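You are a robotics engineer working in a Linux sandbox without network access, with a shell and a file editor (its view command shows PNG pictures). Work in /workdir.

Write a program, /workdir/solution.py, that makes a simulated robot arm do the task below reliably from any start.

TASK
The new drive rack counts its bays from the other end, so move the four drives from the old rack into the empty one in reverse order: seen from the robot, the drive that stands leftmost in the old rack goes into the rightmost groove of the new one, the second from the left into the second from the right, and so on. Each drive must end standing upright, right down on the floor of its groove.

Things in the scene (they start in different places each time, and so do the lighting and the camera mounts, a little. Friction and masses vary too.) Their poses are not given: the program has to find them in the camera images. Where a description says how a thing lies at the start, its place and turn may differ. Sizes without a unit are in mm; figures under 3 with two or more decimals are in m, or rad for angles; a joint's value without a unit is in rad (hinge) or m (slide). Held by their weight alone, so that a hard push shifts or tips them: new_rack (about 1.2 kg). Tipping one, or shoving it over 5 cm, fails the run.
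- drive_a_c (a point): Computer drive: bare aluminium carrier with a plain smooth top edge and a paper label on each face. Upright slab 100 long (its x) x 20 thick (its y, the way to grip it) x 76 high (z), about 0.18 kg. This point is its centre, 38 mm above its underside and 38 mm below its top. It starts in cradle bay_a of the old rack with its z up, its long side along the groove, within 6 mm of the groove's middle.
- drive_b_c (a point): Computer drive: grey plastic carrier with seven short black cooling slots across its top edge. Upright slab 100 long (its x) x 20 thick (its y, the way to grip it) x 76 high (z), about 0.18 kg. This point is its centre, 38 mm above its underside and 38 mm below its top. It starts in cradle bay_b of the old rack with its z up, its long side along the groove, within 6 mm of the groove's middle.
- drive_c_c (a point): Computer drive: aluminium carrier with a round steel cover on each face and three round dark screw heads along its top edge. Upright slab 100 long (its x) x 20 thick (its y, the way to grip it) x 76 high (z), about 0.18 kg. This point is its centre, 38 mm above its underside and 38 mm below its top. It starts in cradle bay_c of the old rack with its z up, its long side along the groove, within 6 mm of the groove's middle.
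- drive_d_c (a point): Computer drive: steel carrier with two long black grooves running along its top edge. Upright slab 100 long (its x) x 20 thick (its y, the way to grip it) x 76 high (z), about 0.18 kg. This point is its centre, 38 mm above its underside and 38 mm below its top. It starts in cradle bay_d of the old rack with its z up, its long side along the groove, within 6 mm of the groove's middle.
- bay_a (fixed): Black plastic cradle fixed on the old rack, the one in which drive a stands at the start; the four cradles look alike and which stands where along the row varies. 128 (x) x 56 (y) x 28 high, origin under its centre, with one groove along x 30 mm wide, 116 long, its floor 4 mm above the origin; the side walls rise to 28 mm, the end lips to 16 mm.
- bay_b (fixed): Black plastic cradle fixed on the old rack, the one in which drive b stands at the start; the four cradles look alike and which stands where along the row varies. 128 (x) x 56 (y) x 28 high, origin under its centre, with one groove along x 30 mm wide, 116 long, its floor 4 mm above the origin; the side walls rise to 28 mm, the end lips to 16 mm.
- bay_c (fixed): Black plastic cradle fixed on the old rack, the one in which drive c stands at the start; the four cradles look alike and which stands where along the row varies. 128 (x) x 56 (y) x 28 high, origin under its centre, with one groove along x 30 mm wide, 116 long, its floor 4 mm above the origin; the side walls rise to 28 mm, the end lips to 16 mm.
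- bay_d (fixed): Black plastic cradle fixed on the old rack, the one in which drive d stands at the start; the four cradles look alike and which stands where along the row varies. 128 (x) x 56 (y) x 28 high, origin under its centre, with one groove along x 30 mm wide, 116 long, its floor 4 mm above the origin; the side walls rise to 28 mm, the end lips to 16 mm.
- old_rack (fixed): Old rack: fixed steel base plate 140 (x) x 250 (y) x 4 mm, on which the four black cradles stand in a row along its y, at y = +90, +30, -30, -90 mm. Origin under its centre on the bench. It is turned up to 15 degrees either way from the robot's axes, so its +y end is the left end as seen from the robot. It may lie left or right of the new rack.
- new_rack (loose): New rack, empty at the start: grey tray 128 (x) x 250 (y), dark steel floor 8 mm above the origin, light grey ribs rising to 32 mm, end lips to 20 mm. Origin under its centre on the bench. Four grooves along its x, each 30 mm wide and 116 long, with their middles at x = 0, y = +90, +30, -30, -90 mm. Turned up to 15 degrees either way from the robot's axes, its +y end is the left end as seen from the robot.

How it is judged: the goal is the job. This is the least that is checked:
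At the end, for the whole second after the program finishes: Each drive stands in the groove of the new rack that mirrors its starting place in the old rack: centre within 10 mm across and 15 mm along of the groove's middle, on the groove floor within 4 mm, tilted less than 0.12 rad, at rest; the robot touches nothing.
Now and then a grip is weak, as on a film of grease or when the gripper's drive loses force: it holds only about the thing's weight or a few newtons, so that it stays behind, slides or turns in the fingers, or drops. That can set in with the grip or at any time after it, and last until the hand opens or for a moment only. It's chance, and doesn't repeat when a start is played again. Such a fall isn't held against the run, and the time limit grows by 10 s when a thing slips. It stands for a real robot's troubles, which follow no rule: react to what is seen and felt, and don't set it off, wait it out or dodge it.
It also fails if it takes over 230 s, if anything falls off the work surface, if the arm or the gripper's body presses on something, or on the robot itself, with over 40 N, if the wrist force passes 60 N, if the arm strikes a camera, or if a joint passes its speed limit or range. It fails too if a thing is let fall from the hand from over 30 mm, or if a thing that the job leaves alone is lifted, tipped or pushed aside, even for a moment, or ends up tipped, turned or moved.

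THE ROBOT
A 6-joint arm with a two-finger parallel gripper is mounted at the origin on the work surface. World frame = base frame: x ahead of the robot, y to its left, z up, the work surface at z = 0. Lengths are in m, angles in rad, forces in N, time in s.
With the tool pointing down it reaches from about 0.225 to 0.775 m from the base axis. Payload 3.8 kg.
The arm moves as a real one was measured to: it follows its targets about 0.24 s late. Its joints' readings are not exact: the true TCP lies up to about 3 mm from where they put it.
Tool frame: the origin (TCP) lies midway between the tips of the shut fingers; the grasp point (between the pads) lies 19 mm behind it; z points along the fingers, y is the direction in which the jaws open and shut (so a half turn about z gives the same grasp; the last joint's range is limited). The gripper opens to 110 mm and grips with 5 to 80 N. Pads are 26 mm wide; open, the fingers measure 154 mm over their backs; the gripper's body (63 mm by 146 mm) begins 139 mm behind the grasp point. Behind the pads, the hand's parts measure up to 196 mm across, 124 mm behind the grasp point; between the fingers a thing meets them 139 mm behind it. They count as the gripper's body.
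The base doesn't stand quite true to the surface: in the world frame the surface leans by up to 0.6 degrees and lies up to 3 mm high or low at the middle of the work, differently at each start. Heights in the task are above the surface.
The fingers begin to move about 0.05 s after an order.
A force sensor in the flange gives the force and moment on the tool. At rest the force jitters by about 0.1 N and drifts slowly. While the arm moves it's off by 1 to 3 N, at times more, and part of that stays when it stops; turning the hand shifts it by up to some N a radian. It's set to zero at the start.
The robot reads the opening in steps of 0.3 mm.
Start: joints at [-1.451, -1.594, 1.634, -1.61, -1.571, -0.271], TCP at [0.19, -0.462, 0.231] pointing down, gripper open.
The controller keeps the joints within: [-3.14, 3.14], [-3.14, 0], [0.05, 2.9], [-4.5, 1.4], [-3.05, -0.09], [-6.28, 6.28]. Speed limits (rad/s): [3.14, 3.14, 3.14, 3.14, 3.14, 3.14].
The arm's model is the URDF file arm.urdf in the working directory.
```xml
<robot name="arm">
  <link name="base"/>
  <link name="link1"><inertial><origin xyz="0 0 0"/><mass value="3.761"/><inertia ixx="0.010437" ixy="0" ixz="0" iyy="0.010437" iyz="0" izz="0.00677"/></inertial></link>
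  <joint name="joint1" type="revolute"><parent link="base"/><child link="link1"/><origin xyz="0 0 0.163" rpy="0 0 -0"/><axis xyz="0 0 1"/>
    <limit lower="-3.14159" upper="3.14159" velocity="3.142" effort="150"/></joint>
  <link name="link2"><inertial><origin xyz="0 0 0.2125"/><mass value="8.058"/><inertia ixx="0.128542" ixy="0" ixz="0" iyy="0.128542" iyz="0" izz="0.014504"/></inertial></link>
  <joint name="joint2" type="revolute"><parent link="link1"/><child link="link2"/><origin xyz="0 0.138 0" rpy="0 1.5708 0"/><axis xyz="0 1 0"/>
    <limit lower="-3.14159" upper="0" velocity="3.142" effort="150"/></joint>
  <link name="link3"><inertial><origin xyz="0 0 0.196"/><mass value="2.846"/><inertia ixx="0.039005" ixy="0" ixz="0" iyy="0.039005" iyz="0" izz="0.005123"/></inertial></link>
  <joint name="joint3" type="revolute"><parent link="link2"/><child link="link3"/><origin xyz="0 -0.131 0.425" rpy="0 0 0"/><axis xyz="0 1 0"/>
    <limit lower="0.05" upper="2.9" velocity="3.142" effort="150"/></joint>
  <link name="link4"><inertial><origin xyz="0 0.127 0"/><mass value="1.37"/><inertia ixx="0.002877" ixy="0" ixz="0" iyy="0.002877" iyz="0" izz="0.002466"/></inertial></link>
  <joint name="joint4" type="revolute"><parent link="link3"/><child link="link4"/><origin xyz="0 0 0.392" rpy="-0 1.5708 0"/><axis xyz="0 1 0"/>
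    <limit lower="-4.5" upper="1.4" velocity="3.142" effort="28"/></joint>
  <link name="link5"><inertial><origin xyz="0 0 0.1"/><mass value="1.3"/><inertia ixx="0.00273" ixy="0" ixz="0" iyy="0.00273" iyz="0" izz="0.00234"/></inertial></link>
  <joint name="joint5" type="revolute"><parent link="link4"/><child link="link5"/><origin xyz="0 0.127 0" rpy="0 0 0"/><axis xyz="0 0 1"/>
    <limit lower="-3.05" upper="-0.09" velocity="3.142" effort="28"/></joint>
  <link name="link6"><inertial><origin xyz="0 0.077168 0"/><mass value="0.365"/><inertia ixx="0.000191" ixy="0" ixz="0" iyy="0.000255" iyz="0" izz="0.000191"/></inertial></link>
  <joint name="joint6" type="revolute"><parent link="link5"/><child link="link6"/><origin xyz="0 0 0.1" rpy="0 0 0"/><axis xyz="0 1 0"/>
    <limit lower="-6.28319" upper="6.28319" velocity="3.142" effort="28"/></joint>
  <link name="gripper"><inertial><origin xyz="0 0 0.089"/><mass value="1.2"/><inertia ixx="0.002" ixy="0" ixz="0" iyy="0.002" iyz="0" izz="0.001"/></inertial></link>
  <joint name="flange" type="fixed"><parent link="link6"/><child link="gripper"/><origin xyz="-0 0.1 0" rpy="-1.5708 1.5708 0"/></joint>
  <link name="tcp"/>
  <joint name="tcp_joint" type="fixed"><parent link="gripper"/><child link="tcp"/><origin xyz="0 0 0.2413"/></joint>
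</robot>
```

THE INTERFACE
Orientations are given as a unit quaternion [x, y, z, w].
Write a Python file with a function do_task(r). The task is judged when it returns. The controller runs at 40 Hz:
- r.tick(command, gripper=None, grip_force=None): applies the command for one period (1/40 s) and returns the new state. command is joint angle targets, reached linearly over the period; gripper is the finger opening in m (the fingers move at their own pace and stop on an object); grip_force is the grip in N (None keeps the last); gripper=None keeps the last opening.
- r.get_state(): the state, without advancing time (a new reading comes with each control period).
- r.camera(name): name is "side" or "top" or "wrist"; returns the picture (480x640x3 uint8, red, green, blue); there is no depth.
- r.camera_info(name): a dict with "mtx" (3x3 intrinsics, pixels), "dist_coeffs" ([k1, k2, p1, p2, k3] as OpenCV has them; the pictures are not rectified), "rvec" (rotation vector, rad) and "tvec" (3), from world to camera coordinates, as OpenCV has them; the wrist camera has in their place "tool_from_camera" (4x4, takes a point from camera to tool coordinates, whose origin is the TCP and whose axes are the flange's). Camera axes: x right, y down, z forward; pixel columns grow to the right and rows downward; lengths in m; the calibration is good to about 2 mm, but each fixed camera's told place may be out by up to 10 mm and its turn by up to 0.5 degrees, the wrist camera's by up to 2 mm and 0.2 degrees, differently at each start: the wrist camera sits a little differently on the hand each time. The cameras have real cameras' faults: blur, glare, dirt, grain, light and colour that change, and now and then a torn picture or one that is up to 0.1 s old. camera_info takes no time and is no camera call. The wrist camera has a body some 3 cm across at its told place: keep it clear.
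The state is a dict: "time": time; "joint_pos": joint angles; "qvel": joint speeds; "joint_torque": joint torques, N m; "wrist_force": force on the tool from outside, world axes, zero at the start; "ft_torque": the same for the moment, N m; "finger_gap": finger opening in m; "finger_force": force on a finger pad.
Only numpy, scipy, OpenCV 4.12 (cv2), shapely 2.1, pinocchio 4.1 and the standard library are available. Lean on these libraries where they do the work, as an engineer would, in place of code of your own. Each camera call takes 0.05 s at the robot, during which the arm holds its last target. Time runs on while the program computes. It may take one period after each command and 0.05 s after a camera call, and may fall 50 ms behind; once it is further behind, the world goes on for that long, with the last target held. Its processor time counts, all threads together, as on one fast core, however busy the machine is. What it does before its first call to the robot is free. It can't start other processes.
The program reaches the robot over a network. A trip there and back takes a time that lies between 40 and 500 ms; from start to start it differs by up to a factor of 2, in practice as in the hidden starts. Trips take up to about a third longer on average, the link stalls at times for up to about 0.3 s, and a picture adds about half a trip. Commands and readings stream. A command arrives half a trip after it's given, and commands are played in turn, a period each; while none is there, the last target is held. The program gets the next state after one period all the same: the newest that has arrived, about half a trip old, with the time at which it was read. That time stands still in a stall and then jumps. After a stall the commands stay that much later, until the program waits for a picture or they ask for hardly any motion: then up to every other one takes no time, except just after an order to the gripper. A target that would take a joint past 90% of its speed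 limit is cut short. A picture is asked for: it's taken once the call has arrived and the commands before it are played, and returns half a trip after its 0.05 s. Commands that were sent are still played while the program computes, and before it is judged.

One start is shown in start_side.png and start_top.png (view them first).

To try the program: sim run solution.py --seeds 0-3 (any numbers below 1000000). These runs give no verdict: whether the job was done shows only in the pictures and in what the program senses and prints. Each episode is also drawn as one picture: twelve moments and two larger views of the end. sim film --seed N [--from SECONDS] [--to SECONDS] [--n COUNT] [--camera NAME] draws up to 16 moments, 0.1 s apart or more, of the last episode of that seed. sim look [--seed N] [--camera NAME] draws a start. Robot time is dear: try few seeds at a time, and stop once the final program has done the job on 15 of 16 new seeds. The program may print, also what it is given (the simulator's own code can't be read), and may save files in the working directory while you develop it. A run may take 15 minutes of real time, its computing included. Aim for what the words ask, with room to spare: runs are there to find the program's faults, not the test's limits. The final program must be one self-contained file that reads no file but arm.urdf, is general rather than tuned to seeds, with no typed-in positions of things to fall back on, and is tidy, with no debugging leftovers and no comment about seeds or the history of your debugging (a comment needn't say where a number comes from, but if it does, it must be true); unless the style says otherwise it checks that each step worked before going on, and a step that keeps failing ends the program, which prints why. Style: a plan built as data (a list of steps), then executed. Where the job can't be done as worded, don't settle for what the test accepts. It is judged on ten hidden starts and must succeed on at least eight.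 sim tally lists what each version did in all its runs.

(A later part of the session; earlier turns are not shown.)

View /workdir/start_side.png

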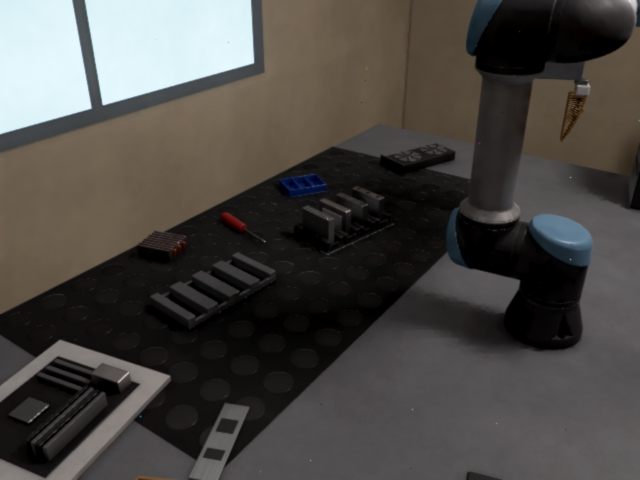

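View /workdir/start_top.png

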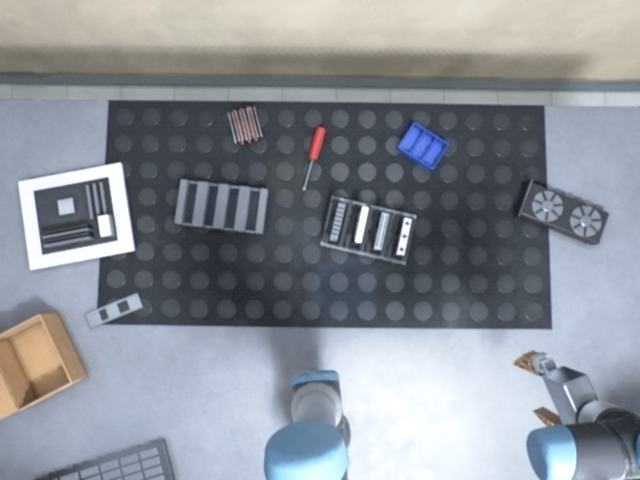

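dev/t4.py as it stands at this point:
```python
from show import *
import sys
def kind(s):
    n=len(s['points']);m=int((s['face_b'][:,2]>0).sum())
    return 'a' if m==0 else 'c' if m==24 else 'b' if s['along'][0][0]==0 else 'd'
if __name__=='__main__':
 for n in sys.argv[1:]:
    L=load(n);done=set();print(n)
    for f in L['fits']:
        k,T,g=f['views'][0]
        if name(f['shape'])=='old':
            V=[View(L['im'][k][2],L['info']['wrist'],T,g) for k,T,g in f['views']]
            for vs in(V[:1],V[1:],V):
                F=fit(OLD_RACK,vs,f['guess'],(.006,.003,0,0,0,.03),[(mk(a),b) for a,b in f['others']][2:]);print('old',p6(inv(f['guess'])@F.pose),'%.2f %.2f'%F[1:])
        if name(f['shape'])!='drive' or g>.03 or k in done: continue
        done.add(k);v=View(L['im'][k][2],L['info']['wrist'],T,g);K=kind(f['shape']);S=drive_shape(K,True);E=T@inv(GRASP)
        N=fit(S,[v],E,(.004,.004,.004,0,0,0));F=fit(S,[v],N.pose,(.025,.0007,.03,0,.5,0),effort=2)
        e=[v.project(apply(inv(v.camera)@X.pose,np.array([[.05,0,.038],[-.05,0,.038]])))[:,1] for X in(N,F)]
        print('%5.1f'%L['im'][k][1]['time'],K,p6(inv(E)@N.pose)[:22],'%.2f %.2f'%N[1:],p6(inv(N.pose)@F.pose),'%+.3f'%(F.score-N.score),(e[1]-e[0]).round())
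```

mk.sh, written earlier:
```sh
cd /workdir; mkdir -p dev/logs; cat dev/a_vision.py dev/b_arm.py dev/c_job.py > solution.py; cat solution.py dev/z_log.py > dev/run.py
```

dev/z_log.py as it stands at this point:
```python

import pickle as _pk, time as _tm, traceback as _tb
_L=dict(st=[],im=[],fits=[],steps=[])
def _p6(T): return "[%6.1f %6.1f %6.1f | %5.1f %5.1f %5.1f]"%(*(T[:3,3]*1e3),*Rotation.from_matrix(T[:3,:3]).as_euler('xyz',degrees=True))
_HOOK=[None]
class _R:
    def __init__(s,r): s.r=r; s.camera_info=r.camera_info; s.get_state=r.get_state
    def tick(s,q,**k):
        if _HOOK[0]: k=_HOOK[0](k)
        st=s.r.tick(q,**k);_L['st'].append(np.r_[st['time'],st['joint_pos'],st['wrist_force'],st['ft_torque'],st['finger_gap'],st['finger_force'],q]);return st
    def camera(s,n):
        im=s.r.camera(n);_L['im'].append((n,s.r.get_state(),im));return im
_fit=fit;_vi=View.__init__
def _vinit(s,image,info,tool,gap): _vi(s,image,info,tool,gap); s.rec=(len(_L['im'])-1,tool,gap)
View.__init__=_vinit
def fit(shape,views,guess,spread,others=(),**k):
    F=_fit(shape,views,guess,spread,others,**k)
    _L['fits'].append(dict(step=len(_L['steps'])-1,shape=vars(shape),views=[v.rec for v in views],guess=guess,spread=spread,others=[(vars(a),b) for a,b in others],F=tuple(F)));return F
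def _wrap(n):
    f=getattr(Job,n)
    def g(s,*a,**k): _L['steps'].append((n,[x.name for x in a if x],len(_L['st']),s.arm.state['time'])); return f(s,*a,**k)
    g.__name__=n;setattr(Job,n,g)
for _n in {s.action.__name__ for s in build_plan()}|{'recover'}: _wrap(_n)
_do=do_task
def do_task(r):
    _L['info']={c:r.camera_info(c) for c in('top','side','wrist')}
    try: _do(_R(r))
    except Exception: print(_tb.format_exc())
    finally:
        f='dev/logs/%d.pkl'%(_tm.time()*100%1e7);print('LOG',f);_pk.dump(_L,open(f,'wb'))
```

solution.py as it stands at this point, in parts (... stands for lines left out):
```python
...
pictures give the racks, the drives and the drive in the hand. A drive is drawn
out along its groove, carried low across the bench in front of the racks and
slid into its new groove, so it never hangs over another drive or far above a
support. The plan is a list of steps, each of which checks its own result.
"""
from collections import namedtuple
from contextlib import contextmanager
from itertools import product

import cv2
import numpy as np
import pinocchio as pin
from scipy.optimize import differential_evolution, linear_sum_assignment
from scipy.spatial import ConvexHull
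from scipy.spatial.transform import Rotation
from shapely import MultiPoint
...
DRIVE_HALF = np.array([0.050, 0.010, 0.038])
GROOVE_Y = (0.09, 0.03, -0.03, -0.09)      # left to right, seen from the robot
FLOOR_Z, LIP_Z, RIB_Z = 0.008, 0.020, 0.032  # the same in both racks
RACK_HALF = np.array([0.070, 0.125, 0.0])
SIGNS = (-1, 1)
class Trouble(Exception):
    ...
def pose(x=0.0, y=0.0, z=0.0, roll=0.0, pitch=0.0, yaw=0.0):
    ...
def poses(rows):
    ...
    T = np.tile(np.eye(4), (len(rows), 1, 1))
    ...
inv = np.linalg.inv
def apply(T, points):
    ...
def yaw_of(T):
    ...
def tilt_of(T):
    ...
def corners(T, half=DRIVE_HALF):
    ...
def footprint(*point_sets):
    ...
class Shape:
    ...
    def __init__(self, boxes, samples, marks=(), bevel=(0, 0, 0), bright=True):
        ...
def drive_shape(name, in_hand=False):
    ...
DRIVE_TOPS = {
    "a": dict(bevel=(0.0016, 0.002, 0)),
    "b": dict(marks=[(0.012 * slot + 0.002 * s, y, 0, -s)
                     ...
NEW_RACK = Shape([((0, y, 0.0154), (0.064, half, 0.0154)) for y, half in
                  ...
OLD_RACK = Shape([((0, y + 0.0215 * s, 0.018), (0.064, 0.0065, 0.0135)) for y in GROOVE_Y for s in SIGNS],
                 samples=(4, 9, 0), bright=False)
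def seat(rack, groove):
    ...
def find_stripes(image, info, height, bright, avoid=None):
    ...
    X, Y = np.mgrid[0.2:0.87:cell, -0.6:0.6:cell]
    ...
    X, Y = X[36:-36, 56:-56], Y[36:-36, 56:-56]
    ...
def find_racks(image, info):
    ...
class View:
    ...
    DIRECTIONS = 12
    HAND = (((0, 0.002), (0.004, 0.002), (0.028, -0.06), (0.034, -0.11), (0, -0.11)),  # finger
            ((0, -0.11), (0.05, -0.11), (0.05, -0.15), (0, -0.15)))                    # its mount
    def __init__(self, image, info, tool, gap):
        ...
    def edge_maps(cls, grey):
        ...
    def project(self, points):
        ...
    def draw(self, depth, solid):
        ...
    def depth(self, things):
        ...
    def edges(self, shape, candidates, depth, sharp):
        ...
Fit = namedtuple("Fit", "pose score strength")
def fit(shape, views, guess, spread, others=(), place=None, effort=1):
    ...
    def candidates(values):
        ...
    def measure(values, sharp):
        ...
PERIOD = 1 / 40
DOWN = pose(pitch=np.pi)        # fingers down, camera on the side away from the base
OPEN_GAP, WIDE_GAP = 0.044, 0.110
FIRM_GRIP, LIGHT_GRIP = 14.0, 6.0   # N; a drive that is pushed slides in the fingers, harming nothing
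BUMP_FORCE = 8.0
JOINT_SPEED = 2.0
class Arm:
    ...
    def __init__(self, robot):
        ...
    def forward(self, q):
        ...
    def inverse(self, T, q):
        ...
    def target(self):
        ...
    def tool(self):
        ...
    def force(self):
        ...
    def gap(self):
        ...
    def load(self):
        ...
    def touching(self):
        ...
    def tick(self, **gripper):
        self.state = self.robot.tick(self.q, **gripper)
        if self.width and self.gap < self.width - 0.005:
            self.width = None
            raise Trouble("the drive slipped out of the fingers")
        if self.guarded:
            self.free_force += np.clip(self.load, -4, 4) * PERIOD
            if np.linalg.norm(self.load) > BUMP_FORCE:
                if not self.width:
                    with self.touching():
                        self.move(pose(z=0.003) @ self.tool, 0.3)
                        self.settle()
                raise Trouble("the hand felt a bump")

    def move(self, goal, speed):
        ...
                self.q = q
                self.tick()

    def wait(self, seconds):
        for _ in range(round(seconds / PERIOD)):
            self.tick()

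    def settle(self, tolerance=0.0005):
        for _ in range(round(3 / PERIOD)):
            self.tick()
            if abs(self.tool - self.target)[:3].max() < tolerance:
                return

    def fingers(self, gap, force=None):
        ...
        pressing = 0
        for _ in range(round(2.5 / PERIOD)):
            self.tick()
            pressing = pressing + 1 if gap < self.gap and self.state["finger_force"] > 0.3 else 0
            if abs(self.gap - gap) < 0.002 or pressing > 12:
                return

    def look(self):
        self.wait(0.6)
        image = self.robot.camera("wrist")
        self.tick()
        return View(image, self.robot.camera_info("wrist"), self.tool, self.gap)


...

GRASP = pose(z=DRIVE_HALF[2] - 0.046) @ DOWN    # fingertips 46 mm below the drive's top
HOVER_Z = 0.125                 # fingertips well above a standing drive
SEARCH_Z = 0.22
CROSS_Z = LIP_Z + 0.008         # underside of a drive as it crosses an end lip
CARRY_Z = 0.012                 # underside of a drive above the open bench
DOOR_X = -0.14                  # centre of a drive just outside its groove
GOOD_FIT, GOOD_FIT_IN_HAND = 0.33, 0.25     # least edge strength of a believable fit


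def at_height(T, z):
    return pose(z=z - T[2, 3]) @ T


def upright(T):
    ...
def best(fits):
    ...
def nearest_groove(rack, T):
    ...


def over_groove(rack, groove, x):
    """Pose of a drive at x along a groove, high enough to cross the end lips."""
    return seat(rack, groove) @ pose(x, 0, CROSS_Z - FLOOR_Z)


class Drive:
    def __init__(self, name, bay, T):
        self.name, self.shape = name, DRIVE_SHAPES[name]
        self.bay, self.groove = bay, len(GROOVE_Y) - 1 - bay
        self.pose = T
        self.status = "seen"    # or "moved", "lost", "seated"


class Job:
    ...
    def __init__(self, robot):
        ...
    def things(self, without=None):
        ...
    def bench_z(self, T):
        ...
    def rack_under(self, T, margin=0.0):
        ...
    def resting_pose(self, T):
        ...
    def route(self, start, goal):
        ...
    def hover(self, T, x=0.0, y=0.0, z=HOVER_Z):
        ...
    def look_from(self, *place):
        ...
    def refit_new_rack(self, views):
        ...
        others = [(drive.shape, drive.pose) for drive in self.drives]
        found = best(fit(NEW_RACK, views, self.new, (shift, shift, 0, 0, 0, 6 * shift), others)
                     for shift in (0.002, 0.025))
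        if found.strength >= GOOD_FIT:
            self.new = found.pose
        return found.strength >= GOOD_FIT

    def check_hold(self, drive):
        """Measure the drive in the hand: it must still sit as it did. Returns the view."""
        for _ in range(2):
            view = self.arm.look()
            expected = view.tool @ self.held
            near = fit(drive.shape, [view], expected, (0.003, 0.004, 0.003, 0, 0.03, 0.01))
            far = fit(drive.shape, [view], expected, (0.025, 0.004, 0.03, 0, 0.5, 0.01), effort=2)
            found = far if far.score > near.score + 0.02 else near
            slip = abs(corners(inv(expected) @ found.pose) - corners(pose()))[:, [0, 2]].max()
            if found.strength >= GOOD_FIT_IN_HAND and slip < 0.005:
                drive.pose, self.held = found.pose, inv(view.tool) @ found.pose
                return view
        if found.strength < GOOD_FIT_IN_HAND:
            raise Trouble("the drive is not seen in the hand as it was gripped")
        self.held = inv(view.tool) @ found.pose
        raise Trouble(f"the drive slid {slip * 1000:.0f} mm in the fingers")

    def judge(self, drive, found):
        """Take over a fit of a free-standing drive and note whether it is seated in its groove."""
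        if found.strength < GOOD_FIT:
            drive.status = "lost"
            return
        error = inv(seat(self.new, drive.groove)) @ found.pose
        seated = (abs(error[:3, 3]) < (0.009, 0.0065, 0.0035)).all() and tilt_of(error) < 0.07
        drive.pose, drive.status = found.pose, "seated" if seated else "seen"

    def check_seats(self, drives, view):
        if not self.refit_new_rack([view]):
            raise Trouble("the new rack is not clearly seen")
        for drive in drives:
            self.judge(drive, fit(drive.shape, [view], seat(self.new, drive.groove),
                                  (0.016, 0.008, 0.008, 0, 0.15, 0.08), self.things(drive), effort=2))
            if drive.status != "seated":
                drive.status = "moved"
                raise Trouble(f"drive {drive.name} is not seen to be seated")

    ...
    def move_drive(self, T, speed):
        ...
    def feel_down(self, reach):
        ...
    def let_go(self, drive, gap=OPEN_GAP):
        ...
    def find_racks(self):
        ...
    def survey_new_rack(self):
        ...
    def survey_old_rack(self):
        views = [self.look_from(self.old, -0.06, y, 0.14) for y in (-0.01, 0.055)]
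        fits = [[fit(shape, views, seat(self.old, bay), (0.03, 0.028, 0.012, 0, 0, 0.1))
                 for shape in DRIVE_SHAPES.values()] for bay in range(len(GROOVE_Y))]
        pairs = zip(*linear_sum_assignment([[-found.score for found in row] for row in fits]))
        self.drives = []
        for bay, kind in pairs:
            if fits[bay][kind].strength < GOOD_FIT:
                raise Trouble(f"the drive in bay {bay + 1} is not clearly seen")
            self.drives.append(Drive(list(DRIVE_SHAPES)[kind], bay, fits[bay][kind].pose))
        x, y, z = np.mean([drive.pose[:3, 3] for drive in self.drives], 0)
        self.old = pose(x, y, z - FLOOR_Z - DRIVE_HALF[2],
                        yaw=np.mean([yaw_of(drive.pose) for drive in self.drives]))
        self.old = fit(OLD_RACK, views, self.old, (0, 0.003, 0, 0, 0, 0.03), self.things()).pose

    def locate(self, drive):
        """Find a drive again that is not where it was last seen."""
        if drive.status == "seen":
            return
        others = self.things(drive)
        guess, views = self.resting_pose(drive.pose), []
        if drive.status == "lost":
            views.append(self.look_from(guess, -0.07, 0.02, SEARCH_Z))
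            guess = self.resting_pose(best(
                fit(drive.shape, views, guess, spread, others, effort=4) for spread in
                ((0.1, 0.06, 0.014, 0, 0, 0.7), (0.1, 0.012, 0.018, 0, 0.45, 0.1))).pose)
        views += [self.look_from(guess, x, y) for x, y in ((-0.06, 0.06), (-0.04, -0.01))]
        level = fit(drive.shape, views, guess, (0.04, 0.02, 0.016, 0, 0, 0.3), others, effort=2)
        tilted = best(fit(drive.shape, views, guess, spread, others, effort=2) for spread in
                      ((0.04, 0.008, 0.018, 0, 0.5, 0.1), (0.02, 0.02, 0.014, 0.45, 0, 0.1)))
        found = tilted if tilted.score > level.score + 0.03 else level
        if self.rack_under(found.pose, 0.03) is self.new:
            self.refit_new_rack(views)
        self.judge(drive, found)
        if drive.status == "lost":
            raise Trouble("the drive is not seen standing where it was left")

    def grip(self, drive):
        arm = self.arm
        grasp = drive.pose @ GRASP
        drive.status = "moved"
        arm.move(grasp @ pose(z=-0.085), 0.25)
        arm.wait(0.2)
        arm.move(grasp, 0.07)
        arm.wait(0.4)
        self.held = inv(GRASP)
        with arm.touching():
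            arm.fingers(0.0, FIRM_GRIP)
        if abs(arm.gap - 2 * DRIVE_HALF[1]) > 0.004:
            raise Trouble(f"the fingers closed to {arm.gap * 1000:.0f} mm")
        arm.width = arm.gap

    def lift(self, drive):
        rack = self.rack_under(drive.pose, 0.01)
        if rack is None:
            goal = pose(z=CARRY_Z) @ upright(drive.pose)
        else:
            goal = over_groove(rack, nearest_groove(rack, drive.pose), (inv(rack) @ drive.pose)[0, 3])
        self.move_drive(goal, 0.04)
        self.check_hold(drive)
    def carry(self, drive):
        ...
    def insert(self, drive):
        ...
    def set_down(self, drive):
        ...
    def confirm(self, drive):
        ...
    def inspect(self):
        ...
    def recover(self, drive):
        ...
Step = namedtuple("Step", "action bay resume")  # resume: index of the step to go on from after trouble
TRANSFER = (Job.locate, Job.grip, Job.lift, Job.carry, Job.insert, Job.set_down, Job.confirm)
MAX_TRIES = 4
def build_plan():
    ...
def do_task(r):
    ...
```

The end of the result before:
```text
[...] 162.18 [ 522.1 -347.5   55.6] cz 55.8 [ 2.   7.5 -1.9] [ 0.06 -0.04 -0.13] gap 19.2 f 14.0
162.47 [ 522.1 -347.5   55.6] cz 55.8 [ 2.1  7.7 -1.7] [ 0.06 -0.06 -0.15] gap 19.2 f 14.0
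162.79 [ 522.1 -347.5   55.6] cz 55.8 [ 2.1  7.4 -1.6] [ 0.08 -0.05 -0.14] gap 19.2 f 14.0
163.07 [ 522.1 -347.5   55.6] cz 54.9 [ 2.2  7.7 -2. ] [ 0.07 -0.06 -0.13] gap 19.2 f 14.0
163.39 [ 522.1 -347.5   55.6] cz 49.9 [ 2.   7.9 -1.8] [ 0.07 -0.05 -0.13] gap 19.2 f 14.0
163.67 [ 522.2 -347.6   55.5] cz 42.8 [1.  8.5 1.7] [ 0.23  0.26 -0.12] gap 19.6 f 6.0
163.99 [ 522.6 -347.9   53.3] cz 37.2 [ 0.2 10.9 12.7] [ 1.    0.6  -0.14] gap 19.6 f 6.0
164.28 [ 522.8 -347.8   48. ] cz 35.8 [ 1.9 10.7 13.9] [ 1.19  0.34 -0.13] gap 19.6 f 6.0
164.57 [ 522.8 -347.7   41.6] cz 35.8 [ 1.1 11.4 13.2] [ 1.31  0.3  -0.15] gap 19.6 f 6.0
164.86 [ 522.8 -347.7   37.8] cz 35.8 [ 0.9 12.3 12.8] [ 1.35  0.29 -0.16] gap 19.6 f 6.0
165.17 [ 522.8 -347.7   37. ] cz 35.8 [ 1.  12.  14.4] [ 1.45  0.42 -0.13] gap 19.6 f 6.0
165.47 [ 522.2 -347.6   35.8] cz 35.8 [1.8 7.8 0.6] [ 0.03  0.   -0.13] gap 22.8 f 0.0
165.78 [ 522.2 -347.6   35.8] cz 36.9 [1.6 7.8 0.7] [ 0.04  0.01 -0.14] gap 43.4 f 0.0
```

```bash
cd /workdir; cat > dev/t5.py <<'E'
from t4 import *
for n in sys.argv[1:]:
    L=load(n);done=set();print(n);last=-9;
    for f in L['fits']:
        k,T,g=f['views'][0]
        if name(f['shape'])!='drive' or g>.03 or k in done: continue
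        done.add(k);v=View(L['im'][k][2],L['info']['wrist'],T,g);K=kind(f['shape']);S=drive_shape(K,True)
        new=k!=last+1;last=k
        if new: H=inv(T)@fit(S,[v],T@inv(GRASP),(.006,.004,.006,0,0,0)).pose
        o=''
        for dz in (0,.003,.006,.012,.02):
            N=fit(S,[v],T@H@pose(z=dz),(.0005,.0008,.001,0,0,0));s,seen=v.edges(S,N.pose[None],v.hand,True)
            top=S.face_a[:,2]>0
            o+=' | %.2f f%.2f r%.2f'%(N.strength,s[0][top&(S.face_b[:,0]>0)].mean(),s[0][top&(S.face_b[:,0]<0)&seen[0]].mean())
        print('%5.1f'%L['im'][k][1]['time'],K,'*' if new else ' ',o)
E
OMP_NUM_THREADS=1 python3 dev/t5.py 8850177 8843751 8839652 8843271
```

```text
8850177
 22.2 b *  | 0.52 f0.66 r0.74 | 0.34 f0.59 r0.01 | 0.20 f0.47 r0.03 | 0.03 f0.00 r0.09 | 0.06 f0.00 r0.08
 29.8 b    | 0.39 f0.56 r0.15 | 0.29 f0.56 r0.02 | 0.15 f0.36 r0.03 | 0.04 f0.00 r0.03 | 0.07 f0.00 r0.05
 33.9 b    | 0.41 f0.45 r0.79 | 0.23 f0.44 r0.03 | 0.12 f0.31 r0.04 | 0.04 f0.00 r0.03 | 0.13 f0.00 r0.63
 49.5 a *  | 0.49 f0.63 r0.50 | 0.40 f0.62 r0.00 | 0.31 f0.42 r0.09 | 0.07 f0.00 r0.07 | 0.03 f0.00 r0.13
 51.2 a    | 0.53 f0.62 r0.74 | 0.40 f0.62 r0.00 | 0.31 f0.42 r0.05 | 0.07 f0.00 r0.09 | 0.04 f0.00 r0.11
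 66.6 a *  | 0.45 f0.59 r0.72 | 0.39 f0.61 r0.00 | 0.28 f0.37 r0.04 | 0.08 f0.00 r0.14 | 0.03 f0.00 r0.08
 75.7 a    | 0.47 f0.55 r0.65 | 0.40 f0.65 r0.11 | 0.31 f0.57 r0.00 | 0.10 f0.00 r0.16 | 0.05 f0.02 r0.06
 77.4 a    | 0.46 f0.53 r0.64 | 0.40 f0.64 r0.10 | 0.32 f0.58 r0.01 | 0.11 f0.01 r0.21 | 0.06 f0.01 r0.08
 93.4 a *  | 0.48 f0.61 r0.66 | 0.37 f0.60 r0.00 | 0.15 f0.17 r0.06 | 0.11 f0.02 r0.17 | 0.05 f0.00 r0.08
 96.1 a    | 0.47 f0.63 r0.64 | 0.36 f0.56 r0.04 | 0.13 f0.13 r0.08 | 0.10 f0.00 r0.25 | 0.05 f0.01 r0.06
100.4 a    | 0.47 f0.56 r0.78 | 0.34 f0.47 r0.14 | 0.15 f0.12 r0.20 | 0.12 f0.00 r0.30 | 0.09 f0.01 r0.19
121.7 d *  | 0.60 f0.77 r0.74 | 0.49 f0.77 r0.00 | 0.39 f0.49 r0.08 | 0.09 f0.00 r0.14 | 0.05 f0.00 r0.03
131.6 d    | 0.55 f0.72 r0.70 | 0.45 f0.70 r0.00 | 0.38 f0.54 r0.13 | 0.07 f0.00 r0.03 | 0.05 f0.00 r0.12
135.8 d    | 0.58 f0.69 r0.86 | 0.46 f0.69 r0.00 | 0.38 f0.50 r0.14 | 0.08 f0.00 r0.15 | 0.05 f0.00 r0.11
160.1 c *  | 0.30 f0.67 r0.00 | 0.30 f0.66 r0.03 | 0.26 f0.54 r0.04 | 0.06 f0.00 r0.27 | 0.03 f0.00 r0.12
161.8 c    | 0.31 f0.69 r0.04 | 0.30 f0.68 r0.02 | 0.27 f0.55 r0.08 | 0.06 f0.00 r0.24 | 0.03 f0.00 r0.05
177.2 c *  | 0.32 f0.70 r0.00 | 0.31 f0.69 r0.00 | 0.28 f0.57 r0.00 | 0.06 f0.00 r0.42 | 0.04 f0.00 r0.10
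178.9 c    | 0.32 f0.70 r0.00 | 0.31 f0.69 r0.01 | 0.28 f0.56 r0.12 | 0.06 f0.00 r0.35 | 0.04 f0.00 r0.12
194.3 c *  | 0.61 f0.78 r0.78 | 0.43 f0.77 r0.01 | 0.24 f0.46 r0.01 | 0.07 f0.00 r0.11 | 0.08 f0.00 r0.28
205.1 c    | 0.50 f0.74 r0.69 | 0.36 f0.74 r0.00 | 0.25 f0.54 r0.17 | 0.08 f0.00 r0.16 | 0.08 f0.06 r0.13
209.2 c    | 0.52 f0.72 r0.80 | 0.35 f0.71 r0.00 | 0.23 f0.51 r0.21 | 0.09 f0.03 r0.28 | 0.09 f0.06 r0.16
8843751
 18.9 c *  | 0.58 f0.79 r0.78 | 0.49 f0.78 r0.00 | 0.25 f0.36 r0.00 | 0.04 f0.00 r0.03 | 0.05 f0.00 r0.00
 28.2 c    | 0.53 f0.69 r0.81 | 0.43 f0.67 r0.01 | 0.20 f0.29 r0.00 | 0.03 f0.00 r0.04 | 0.04 f0.00 r0.07
 32.4 c    | 0.51 f0.63 r0.84 | 0.41 f0.62 r0.00 | 0.22 f0.32 r0.01 | 0.05 f0.00 r0.00 | 0.04 f0.00 r0.06
 47.9 a *  | 0.43 f0.59 r0.60 | 0.36 f0.59 r0.17 | 0.19 f0.28 r0.00 | 0.02 f0.00 r0.01 | 0.02 f0.00 r0.03
 56.4 a    | 0.38 f0.46 r0.69 | 0.31 f0.46 r0.22 | 0.15 f0.19 r0.00 | 0.00 f0.00 r0.00 | 0.01 f0.00 r0.03
 60.5 a    | 0.36 f0.50 r0.59 | 0.32 f0.50 r0.21 | 0.17 f0.25 r0.01 | 0.03 f0.00 r0.04 | 0.02 f0.00 r0.05
 80.7 d *  | 0.62 f0.69 r0.77 | 0.53 f0.68 r0.00 | 0.40 f0.43 r0.06 | 0.09 f0.00 r0.00 | 0.06 f0.00 r0.05
 88.5 d    | 0.64 f0.79 r0.79 | 0.55 f0.79 r0.00 | 0.41 f0.46 r0.01 | 0.09 f0.00 r0.03 | 0.05 f0.00 r0.01
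 92.6 d    | 0.60 f0.75 r0.76 | 0.52 f0.75 r0.16 | 0.42 f0.52 r0.06 | 0.08 f0.00 r0.01 | 0.06 f0.00 r0.00
113.9 b *  | 0.59 f0.73 r0.79 | 0.47 f0.71 r0.01 | 0.15 f0.27 r0.05 | 0.04 f0.00 r0.00 | 0.06 f0.00 r0.04
121.0 b    | 0.55 f0.75 r0.77 | 0.47 f0.71 r0.01 | 0.18 f0.35 r0.11 | 0.05 f0.05 r0.01 | 0.06 f0.00 r0.02
125.1 b    | 0.54 f0.70 r0.77 | 0.42 f0.65 r0.01 | 0.20 f0.48 r0.00 | 0.06 f0.01 r0.27 | 0.07 f0.00 r0.01
8839652
 20.4 a *  | 0.45 f0.57 r0.74 | 0.37 f0.56 r0.01 | 0.24 f0.28 r0.01 | 0.10 f0.00 r0.01 | 0.05 f0.00 r0.02
 22.0 a    | 0.45 f0.57 r0.74 | 0.38 f0.56 r0.02 | 0.24 f0.28 r0.00 | 0.11 f0.00 r0.06 | 0.06 f0.00 r0.04
 36.9 a *  | 0.49 f0.71 r0.68 | 0.40 f0.71 r0.11 | 0.31 f0.50 r0.00 | 0.16 f0.23 r0.01 | 0.03 f0.00 r0.02
 38.5 a    | 0.49 f0.71 r0.68 | 0.40 f0.71 r0.11 | 0.31 f0.50 r0.00 | 0.16 f0.23 r0.01 | 0.03 f0.00 r0.01
 53.5 a *  | 0.44 f0.57 r0.70 | 0.33 f0.57 r0.00 | 0.23 f0.30 r0.00 | 0.04 f0.00 r0.00 | 0.03 f0.00 r0.01
 55.1 a    | 0.44 f0.56 r0.71 | 0.33 f0.56 r0.00 | 0.23 f0.30 r0.01 | 0.04 f0.00 r0.02 | 0.03 f0.00 r0.00
 70.0 a *  | 0.44 f0.55 r0.70 | 0.33 f0.55 r0.00 | 0.21 f0.26 r0.00 | 0.04 f0.00 r0.00 | 0.02 f0.00 r0.02
 71.6 a    | 0.44 f0.55 r0.71 | 0.33 f0.55 r0.00 | 0.21 f0.26 r0.00 | 0.04 f0.00 r0.01 | 0.02 f0.00 r0.00
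8843271
 17.1 d *  | 0.64 f0.69 r0.82 | 0.56 f0.69 r0.06 | 0.39 f0.34 r0.01 | 0.10 f0.00 r0.12 | 0.06 f0.00 r0.07
 25.4 d    | 0.54 f0.75 r0.36 | 0.49 f0.75 r0.05 | 0.35 f0.43 r0.01 | 0.07 f0.01 r0.01 | 0.03 f0.00 r0.00
 29.2 d    | 0.56 f0.81 r0.87 | 0.51 f0.78 r0.35 | 0.27 f0.26 r0.00 | 0.06 f0.00 r0.01 | 0.04 f0.01 r0.06
 43.1 c *  | 0.57 f0.62 r0.79 | 0.46 f0.59 r0.04 | 0.25 f0.41 r0.06 | 0.05 f0.01 r0.03 | 0.05 f0.00 r0.00
 50.6 c    | 0.52 f0.70 r0.52 | 0.44 f0.70 r0.08 | 0.23 f0.50 r0.01 | 0.05 f0.00 r0.01 | 0.04 f0.00 r0.05
 54.4 c    | 0.54 f0.73 r0.72 | 0.48 f0.73 r0.31 | 0.22 f0.44 r0.09 | 0.05 f0.00 r0.07 | 0.04 f0.00 r0.11
 67.3 b *  | 0.39 f0.51 r0.67 | 0.23 f0.50 r0.02 | 0.13 f0.30 r0.05 | 0.02 f0.00 r0.01 | 0.06 f0.00 r0.01
 74.0 b    | 0.45 f0.52 r0.66 | 0.28 f0.59 r0.00 | 0.12 f0.24 r0.07 | 0.03 f0.00 r0.01 | 0.06 f0.00 r0.10
 77.8 b    | 0.42 f0.65 r0.56 | 0.27 f0.66 r0.00 | 0.11 f0.28 r0.00 | 0.03 f0.00 r0.01 | 0.07 f0.00 r0.28
 96.3 a *  | 0.52 f0.61 r0.83 | 0.43 f0.60 r0.00 | 0.30 f0.37 r0.04 | 0.09 f0.00 r0.10 | 0.04 f0.00 r0.03
102.3 a    | 0.50 f0.63 r0.55 | 0.43 f0.63 r0.01 | 0.34 f0.51 r0.05 | 0.09 f0.00 r0.00 | 0.04 f0.00 r0.01
106.1 a    | 0.56 f0.68 r0.81 | 0.45 f0.68 r0.00 | 0.36 f0.53 r0.00 | 0.09 f0.00 r0.02 | 0.04 f0.00 r0.00
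```

```bash
cd /workdir; python3 - <<'E'
s=open('dev/b_arm.py').read()
s=s.replace("def settle(self, tolerance=0.0005):","def settle(self):").replace("if abs(self.tool - self.target)[:3].max() < tolerance:","if abs(self.tool - self.target)[:3, 3].max() < 0.001 or self.load[2] > BUMP_FORCE:").replace("round(3 / PERIOD)","round(2 / PERIOD)")
s=s.replace('''                        self.settle()
                raise''','''                        self.wait(1.0)
                raise''')
s=s.replace('''    def look(self):
        self.wait(0.6)''','''    def look(self, pause=0.6):
        self.wait(pause)''')
open('dev/b_arm.py','w').write(s)

s=open('dev/c_job.py').read()
s=s.replace("GOOD_FIT, GOOD_FIT_IN_HAND = 0.33, 0.25     # least edge strength of a believable fit","GOOD_FIT = 0.32                 # least mean edge strength of a believable fit\nGOOD_EDGE = 0.25                # the same for a single edge")
s=s.replace("        self.name, self.shape = name, DRIVE_SHAPES[name]\n","        self.name = name\n        self.shape, self.shape_in_hand = drive_shape(name), drive_shape(name, in_hand=True)\n")
a=s.index("    def check_hold(");b=s.index("    def judge(")
s=s[:a]+'''    def fit_in_hand(self, drive, view, spread):
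        """Fit of the held drive, and whether its front and its rear end show where that puts them."""
        shape = drive.shape_in_hand
        found = fit(shape, [view], view.tool @ self.held, (*spread, 0, 0, 0))
        (strength,), (seen,) = view.edges(shape, found.pose[None], view.hand, sharp=True)
        ends = [seen & (shape.face_a[:, 2] > 0) & (shape.face_b[:, 0] == end) for end in (1, -1)]
        return found, *(strength[end].sum() > GOOD_EDGE * end.sum() for end in ends)

    def check_hold(self, drive):
        """See that the drive sits in the hand as it did when gripped. Returns the view."""
        for pause in (0.6, 0.1):
            view = self.arm.look(pause)
            found, front, rear = self.fit_in_hand(drive, view, (0.0005, 0.0008, 0.001))
            if front and not rear:
                other, *ends = self.fit_in_hand(drive, view, (0.008, 0.0008, 0.025))
                if all(ends) and other.score > found.score + 0.02:
                    found = other
            if front and np.linalg.norm((found.pose - view.tool @ self.held)[:3, 3]) < 0.005:
                drive.pose = found.pose
                return view
        raise Trouble("the drive has slid in the fingers")

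    def fit_standing(self, drive, views, guess, reach, effort=2):
        """Fit of a drive that stands level, or rests on an end lip, or leans on a groove's side."""
        others, rack = self.things(drive), self.rack_under(guess, reach)
        level = best(fit(drive.shape, views, T, (x, x / 2, z, 0, 0, 6 * x), others, effort=effort)
                     for T, x, z in ((guess, 0.012, 0.003), (pose(z=-0.004) @ guess, reach, 0.018)))
        if rack is None:
            return level
        lane = seat(rack, nearest_groove(rack, guess))
        pitched = fit(drive.shape, views, lane @ pose((inv(rack) @ guess)[0, 3]),
                      (reach, 0.007, 0, 0, 0.5, 0.08), others, partial(lay_on_rack, rack), effort)
        leaning = best(fit(drive.shape, views, lane @ pose(0, -0.009 * s, 0.001, roll=0.35 * s),
                           (0.009, 0.002, 0.002, 0.05, 0, 0.02), others) for s in SIGNS)
        return best([level] + [found for found in (pitched, leaning) if
                               tilt_of(found.pose) > 0.09 and found.score > level.score + 0.03])

'''+s[b:]
s=s.replace("(0.009, 0.0065, 0.0035)","(0.009, 0.0065, 0.004)")
s=s.replace('''            self.judge(drive, fit(drive.shape, [view], seat(self.new, drive.groove),
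                                  (0.016, 0.008, 0.008, 0, 0.15, 0.08), self.things(drive), effort=2))
''','''            self.judge(drive, self.fit_standing(drive, [view], seat(self.new, drive.groove), 0.02, 1))
''')
s=s.replace("class Drive:",'''def lay_on_rack(rack, candidates):
    """Shift poses of a drive in line with a groove up or down until it touches floor, lip or bench."""
    T = inv(rack) @ candidates
    underside = np.array([(x, 0, -DRIVE_HALF[2], 1) for x in np.linspace(-1, 1, 41) * DRIVE_HALF[0]])
    x, z = abs(T[:, 0] @ underside.T), T[:, 2] @ underside.T
    T[:, 2, 3] += (np.select([x < 0.058, x < 0.064], [FLOOR_Z, LIP_Z], 0) - z).max(1)
    return rack @ T


class Drive:''')
s=s.replace("for shape in DRIVE_SHAPES.values()]","for shape in map(drive_shape, DRIVE_TOPS)]").replace("list(DRIVE_SHAPES)","list(DRIVE_TOPS)")
s=s.replace('''        x, y, z = np.mean([drive.pose[:3, 3] for drive in self.drives], 0)
''','''        x, y = np.mean([drive.pose[:2, 3] for drive in self.drives], 0)
        z = np.median([drive.pose[2, 3] for drive in self.drives])
''')
s=s.replace('''(0, 0.003, 0, 0, 0, 0.03), self.things()).pose
''','''(0.006, 0.003, 0, 0, 0, 0.03), self.things()).pose
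        for drive in self.drives:
            drive.pose = fit(drive.shape, views, at_height(drive.pose, z),
                             (0.003, 0.003, 0.001, 0, 0, 0.02), self.things(drive)).pose
''')
a=s.index("        others = self.things(drive)\n        guess, views");b=s.index("        if self.rack_under(found.pose, 0.03)")
s=s[:a]+'''        guess, views = self.resting_pose(drive.pose), []
        if drive.status == "lost":
            views.append(self.look_from(guess, -0.07, 0.02, SEARCH_Z))
            guess = self.resting_pose(self.fit_standing(drive, views, guess, 0.11, effort=4).pose)
        views += [self.look_from(guess, x, y, 0.14) for x, y in ((-0.065, 0.06), (-0.045, -0.01))]
        found = self.fit_standing(drive, views, guess, 0.05)
'''+s[b:]
s=s.replace("if self.rack_under(found.pose, 0.03) is self.new:","if self.rack_under(found.pose) is self.new:")
s=s.replace('''        arm.width = arm.gap

''','''        arm.width = arm.gap
        for _ in range(2):
            view = arm.look(0)
            found, front, _ = self.fit_in_hand(drive, view, (0.004, 0.004, 0.003))
            if front:
                self.held = inv(view.tool) @ found.pose
                return
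        raise Trouble("the drive is not seen in the hand where it should be")

''')
open('dev/c_job.py','w').write(s)
s=open('dev/a_vision.py').read().replace("from itertools","from functools import partial\nfrom itertools");open('dev/a_vision.py','w').write(s)
s=open('dev/z_log.py').read().replace("_do=do_task","TRANSFER=tuple(getattr(Job,a.__name__) for a in TRANSFER)\n_do=do_task");open('dev/z_log.py','w').write(s)
E
sh dev/mk.sh; grep -n "DRIVE_SHAPES\|IN_HAND" solution.py
cat > dev/t6.py <<'E'
from t4 import *
import time
for n in sys.argv[1:]:
    L=load(n);done=set();print(n);J=Job(RR())
    for f in L['fits']:
        k,T,g=f['views'][0]
        if name(f['shape'])!='drive' or g<.03 or len(f['others'])<3: continue
        K=kind(f['shape'])
        if (k,K) in done: continue
        done.add((k,K));V=[View(L['im'][k][2],L['info']['wrist'],T,g) for k,T,g in f['views']]
        J.old,J.new=f['others'][0][1],f['others'][1][1];d=Drive(K,0,f['guess']);J.drives=[Drive('a',0,b) for a,b in f['others'][2:]]+[d]
        t=time.time();F=J.fit_standing(d,V,f['guess'],*((.02,1) if len(V)==1 else (.05,2)));R=J.rack_under(F.pose)
        print('%5.1f'%L['im'][k][1]['time'],K,len(V),p6(inv(seat(R,nearest_groove(R,F.pose)) if R is not None else f['guess'])@F.pose),'%.2f %.2f'%F[1:],'%.2f'%(time.time()-t))
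E
OMP_NUM_THREADS=1 python3 dev/t6.py 8850177 8843751 8839652 8843271
```

```text
8850177
 41.7 b 1 [   0.6    0.1   -0.2 |   0.0   0.0   0.1] 0.41 0.67 0.22
 58.2 a 2 [   0.5   -0.2   -2.9 |   0.0   0.0  -0.4] 0.31 0.53 0.49
 85.0 a 2 [   9.6   -1.0   -0.8 |   0.0   0.0  -1.1] 0.32 0.54 0.46
108.7 a 1 [   1.0    0.4   -1.6 |   0.0   0.0  -0.2] 0.33 0.61 0.21
110.9 a 2 [   1.5    0.3   -1.3 |  -0.1  -0.6  -0.1] 0.30 0.52 0.47
148.8 d 2 [   3.7   -0.4   -1.1 |  -0.1  -0.6   0.0] 0.32 0.51 0.57
168.8 c 2 [   0.1   -0.1   -1.5 |   0.0   0.0  -0.1] 0.38 0.59 0.57
185.9 c 2 [   0.3   -0.2   -0.9 |   0.0   0.0  -0.1] 0.40 0.62 0.56
219.4 c 1 [   0.7   -0.3   -1.8 |   0.0   0.0  -0.2] 0.42 0.68 0.23
221.8 b 1 [   0.3    0.1   -0.3 |   0.0   0.0   0.1] 0.33 0.53 0.24
221.8 a 1 [   1.1    0.6   -0.6 |   0.0   0.0  -0.0] 0.37 0.58 0.23
224.0 a 2 [   1.5    0.7   -1.1 |  -0.1  -0.6   0.1] 0.31 0.54 0.49
228.9 b 1 [  -0.2    0.2    0.0 |  -0.0   0.0   0.0] 0.33 0.53 0.24
228.9 a 1 [   0.6    0.6   -0.3 |  -0.0   0.0   0.0] 0.37 0.58 0.24
231.1 a 2 [   1.2   -0.1   -1.4 |  -0.1  -0.6   0.1] 0.32 0.54 0.48
235.8 b 1 [   0.1    0.2   -0.0 |   0.0   0.0  -0.0] 0.33 0.53 0.26
235.8 a 1 [   1.0    0.6   -0.3 |   0.0   0.0  -0.1] 0.37 0.58 0.24
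238.1 a 2 [   1.3    0.1   -1.3 |  -0.1  -0.6  -0.1] 0.32 0.54 0.50
242.8 b 1 [   0.2    0.2    0.0 |   0.0   0.0   0.5] 0.32 0.52 0.25
242.8 a 1 [   1.0    0.7   -0.3 |  -0.0   0.0  -0.0] 0.37 0.58 0.22
8843751
 40.3 c 1 [   0.9   -0.7   -0.8 |  -0.0   0.0   0.2] 0.37 0.61 0.27
 68.8 a 1 [   1.3    0.6   -1.3 |   0.0   0.0  -0.0] 0.22 0.45 0.27
 71.0 a 2 [   1.3   -1.5   -1.5 |  -0.2   0.4  -0.2] 0.23 0.44 0.49
102.3 d 1 [   1.1   -0.7    0.5 |  -0.0   0.0  -0.1] 0.42 0.68 0.26
104.5 d 2 [   1.0   -0.9   -0.6 |  -0.2   0.4  -0.2] 0.38 0.59 0.59
134.9 b 1 [   1.0   -1.0    1.4 |   0.0   0.0  -0.3] 0.45 0.71 0.25
137.3 c 1 [   1.0   -0.7   -0.9 |   0.0   0.0   0.3] 0.38 0.58 0.27
137.3 a 1 [   1.6   -1.5   -2.1 |   0.0   0.0   0.1] 0.21 0.39 0.23
139.5 a 2 [   1.4   -1.0   -1.7 |  -0.2   0.4  -0.1] 0.21 0.41 0.51
144.2 c 1 [   1.4   -0.7   -0.6 |  -0.0   0.0   0.4] 0.37 0.57 0.24
144.2 a 1 [   1.9   -1.5   -1.5 |  -0.0   0.0   0.1] 0.22 0.40 0.22
146.4 a 2 [   1.7   -1.7   -1.8 |  -0.2   0.4  -0.3] 0.22 0.42 0.45
151.2 c 1 [   0.9   -0.8   -1.1 |   0.0   0.0   0.3] 0.38 0.57 0.24
151.2 a 1 [   1.5   -1.5   -1.5 |  -0.0   0.0   0.0] 0.22 0.39 0.23
153.3 a 2 [   1.3   -1.7   -1.7 |  -0.2   0.4  -0.5] 0.21 0.41 0.52
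158.0 c 1 [   1.4   -0.7   -0.6 |   0.0   0.0   0.4] 0.38 0.57 0.23
158.0 a 1 [   1.9   -1.5   -1.5 |   0.0   0.0   0.2] 0.22 0.40 0.25
8839652
 28.8 a 2 [  -0.5   -1.2   -1.5 |   0.0   0.0  -0.3] 0.36 0.59 0.46
 45.3 a 2 [  -0.8   -1.3   -1.4 |   0.0   0.0  -0.6] 0.36 0.59 0.46
 61.9 a 2 [  -0.9   -1.3   -2.0 |   0.0   0.0  -0.4] 0.35 0.59 0.47
8843271
 35.8 d 1 [   1.1    0.1   -0.1 |   0.0   0.0   0.1] 0.45 0.71 0.24
 60.5 c 1 [   0.7    0.1   -0.2 |   0.0   0.0  -0.1] 0.42 0.68 0.23
 87.6 b 2 [   0.1    0.4   -1.0 |  -0.1  -0.4  -0.1] 0.32 0.52 0.57
115.6 a 1 [   0.8    0.8   -0.1 |  -0.0   0.0   0.0] 0.36 0.66 0.23
117.6 a 2 [   1.3    0.6   -1.2 |  -0.1  -0.4  -0.0] 0.36 0.60 0.48
121.8 d 1 [   1.0   -0.3   -1.3 |   0.0   0.0   0.4] 0.40 0.60 0.27
121.8 c 1 [   0.9    0.4    0.2 |  -0.0   0.0   0.1] 0.37 0.56 0.24
121.8 b 1 [   0.3    0.7    0.3 |  -0.0   0.0   0.1] 0.39 0.57 0.24
121.8 a 1 [   0.3    0.8    0.8 |   0.0   0.0  -0.2] 0.38 0.59 0.23
```

```bash
cd /workdir; sed -i 's/-0.009 \* s, 0.001/-0.0075 * s, 0.001/' dev/c_job.py; sh dev/mk.sh; sim run dev/run.py --seeds 3,5,6,7 || sim run dev/run.py --seeds 5-8
```

```text
seed 3: ran (41.41 s, 3.25 s of it while the program computed)
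  peaks (forces smoothed over 0.04 s; joint_speed as a share of its limit): {'wrist_N': 2.7, 'joint_speed': 0.37}
  printed:
    Traceback (most recent call last):
      File "/workdir/dev/run.py", line 831, in do_task
        try: _do(_R(r))
             ~~~^^^^^^^
      File "/workdir/dev/run.py", line 792, in do_task
        step.action(job, drive)
        ~~~~~~~~~~~^^^^^^^^^^^^
      File "/workdir/dev/run.py", line 824, in g
        def g(s,*a,**k): _L['steps'].append((n,[x.name for x in a if x],len(_L['st']),s.arm.state['time'])); return f(s,*a,**k)
                                                                                                                    ~^^^^^^^^^^
      File "/workdir/dev/run.py", line 735, in confirm
        self.check_seats([drive], self.look_from(seat(self.new, drive.groove), -0.055, 0.02))
        ~~~~~~~~~~~~~~~~^^^^^^^^^^^^^^^^^^^^^^^^^^^^^^^^^^^^^^^^^^^^^^^^^^^^^^^^^^^^^^^^^^^^^
      File "/workdir/dev/run.py", line 590, in check_seats
        self.judge(drive, self.fit_standing(drive, [view], seat(self.new, drive.groove), 0.02, 1))
                          ~~~~~~~~~~~~~~~~~^^^^^^^^^^^^^^^^^^^^^^^^^^^^^^^^^^^^^^^^^^^^^^^^^^^^^^
      File "/workdir/dev/run.py", line 570, in fit_standing
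        pitched = fit(drive.shape, views, lane @ pose((inv(rack) @ guess)[0, 3]),
    TypeError: fit() takes from 4 to 5 positional arguments but 7 were given
    
    LOG dev/logs/1491360.pkl
seed 5: ran (40.91 s, 3.23 s of it while the program computed)
  peaks (forces smoothed over 0.04 s; joint_speed as a share of its limit): {'wrist_N': 13.44, 'joint_speed': 0.3}
  printed:
    Traceback (most recent call last):
      File "/workdir/dev/run.py", line 831, in do_task
        try: _do(_R(r))
             ~~~^^^^^^^
      File "/workdir/dev/run.py", line 792, in do_task
        step.action(job, drive)
        ~~~~~~~~~~~^^^^^^^^^^^^
      File "/workdir/dev/run.py", line 824, in g
        def g(s,*a,**k): _L['steps'].append((n,[x.name for x in a if x],len(_L['st']),s.arm.state['time'])); return f(s,*a,**k)
                                                                                                                    ~^^^^^^^^^^
      File "/workdir/dev/run.py", line 735, in confirm
        self.check_seats([drive], self.look_from(seat(self.new, drive.groove), -0.055, 0.02))
        ~~~~~~~~~~~~~~~~^^^^^^^^^^^^^^^^^^^^^^^^^^^^^^^^^^^^^^^^^^^^^^^^^^^^^^^^^^^^^^^^^^^^^
      File "/workdir/dev/run.py", line 590, in check_seats
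        self.judge(drive, self.fit_standing(drive, [view], seat(self.new, drive.groove), 0.02, 1))
                          ~~~~~~~~~~~~~~~~~^^^^^^^^^^^^^^^^^^^^^^^^^^^^^^^^^^^^^^^^^^^^^^^^^^^^^^
      File "/workdir/dev/run.py", line 570, in fit_standing
        pitched = fit(drive.shape, views, lane @ pose((inv(rack) @ guess)[0, 3]),
    TypeError: fit() takes from 4 to 5 positional arguments but 7 were given
    
    LOG dev/logs/1491256.pkl
seed 6: ran (43.68 s, 3.48 s of it while the program computed)
  peaks (forces smoothed over 0.04 s; joint_speed as a share of its limit): {'wrist_N': 3.04, 'joint_speed': 0.2}
  printed:
    35 s, set_down (drive a): the groove's floor was not felt
    Traceback (most recent call last):
      File "/workdir/dev/run.py", line 831, in do_task
        try: _do(_R(r))
             ~~~^^^^^^^
      File "/workdir/dev/run.py", line 792, in do_task
        step.action(job, drive)
        ~~~~~~~~~~~^^^^^^^^^^^^
      File "/workdir/dev/run.py", line 824, in g
        def g(s,*a,**k): _L['steps'].append((n,[x.name for x in a if x],len(_L['st']),s.arm.state['time'])); return f(s,*a,**k)
                                                                                                                    ~^^^^^^^^^^
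      File "/workdir/dev/run.py", line 669, in locate
        found = self.fit_standing(drive, views, guess, 0.05)
      File "/workdir/dev/run.py", line 570, in fit_standing
        pitched = fit(drive.shape, views, lane @ pose((inv(rack) @ guess)[0, 3]),
    TypeError: fit() takes from 4 to 5 positional arguments but 7 were given
    
    LOG dev/logs/1492159.pkl
seed 7: ran (39.72 s, 3.38 s of it while the program computed)
  peaks (forces smoothed over 0.04 s; joint_speed as a share of its limit): {'wrist_N': 13.9, 'joint_speed': 0.35}
  printed:
    Traceback (most recent call last):
      File "/workdir/dev/run.py", line 831, in do_task
        try: _do(_R(r))
             ~~~^^^^^^^
      File "/workdir/dev/run.py", line 792, in do_task
        step.action(job, drive)
        ~~~~~~~~~~~^^^^^^^^^^^^
      File "/workdir/dev/run.py", line 824, in g
        def g(s,*a,**k): _L['steps'].append((n,[x.name for x in a if x],len(_L['st']),s.arm.state['time'])); return f(s,*a,**k)
                                                                                                                    ~^^^^^^^^^^
      File "/workdir/dev/run.py", line 735, in confirm
        self.check_seats([drive], self.look_from(seat(self.new, drive.groove), -0.055, 0.02))
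        ~~~~~~~~~~~~~~~~^^^^^^^^^^^^^^^^^^^^^^^^^^^^^^^^^^^^^^^^^^^^^^^^^^^^^^^^^^^^^^^^^^^^^
      File "/workdir/dev/run.py", line 590, in check_seats
        self.judge(drive, self.fit_standing(drive, [view], seat(self.new, drive.groove), 0.02, 1))
                          ~~~~~~~~~~~~~~~~~^^^^^^^^^^^^^^^^^^^^^^^^^^^^^^^^^^^^^^^^^^^^^^^^^^^^^^
      File "/workdir/dev/run.py", line 570, in fit_standing
        pitched = fit(drive.shape, views, lane @ pose((inv(rack) @ guess)[0, 3]),
    TypeError: fit() takes from 4 to 5 positional arguments but 7 were given
    
    LOG dev/logs/1491357.pkl
seed 3 drawn, picture: /workdir/pics/film_14_3.png
seed 5 drawn, picture: /workdir/pics/film_14_5.png
seed 6 drawn, picture: /workdir/pics/film_14_6.png
seed 7 drawn, picture: /workdir/pics/film_14_7.png
4 run
```

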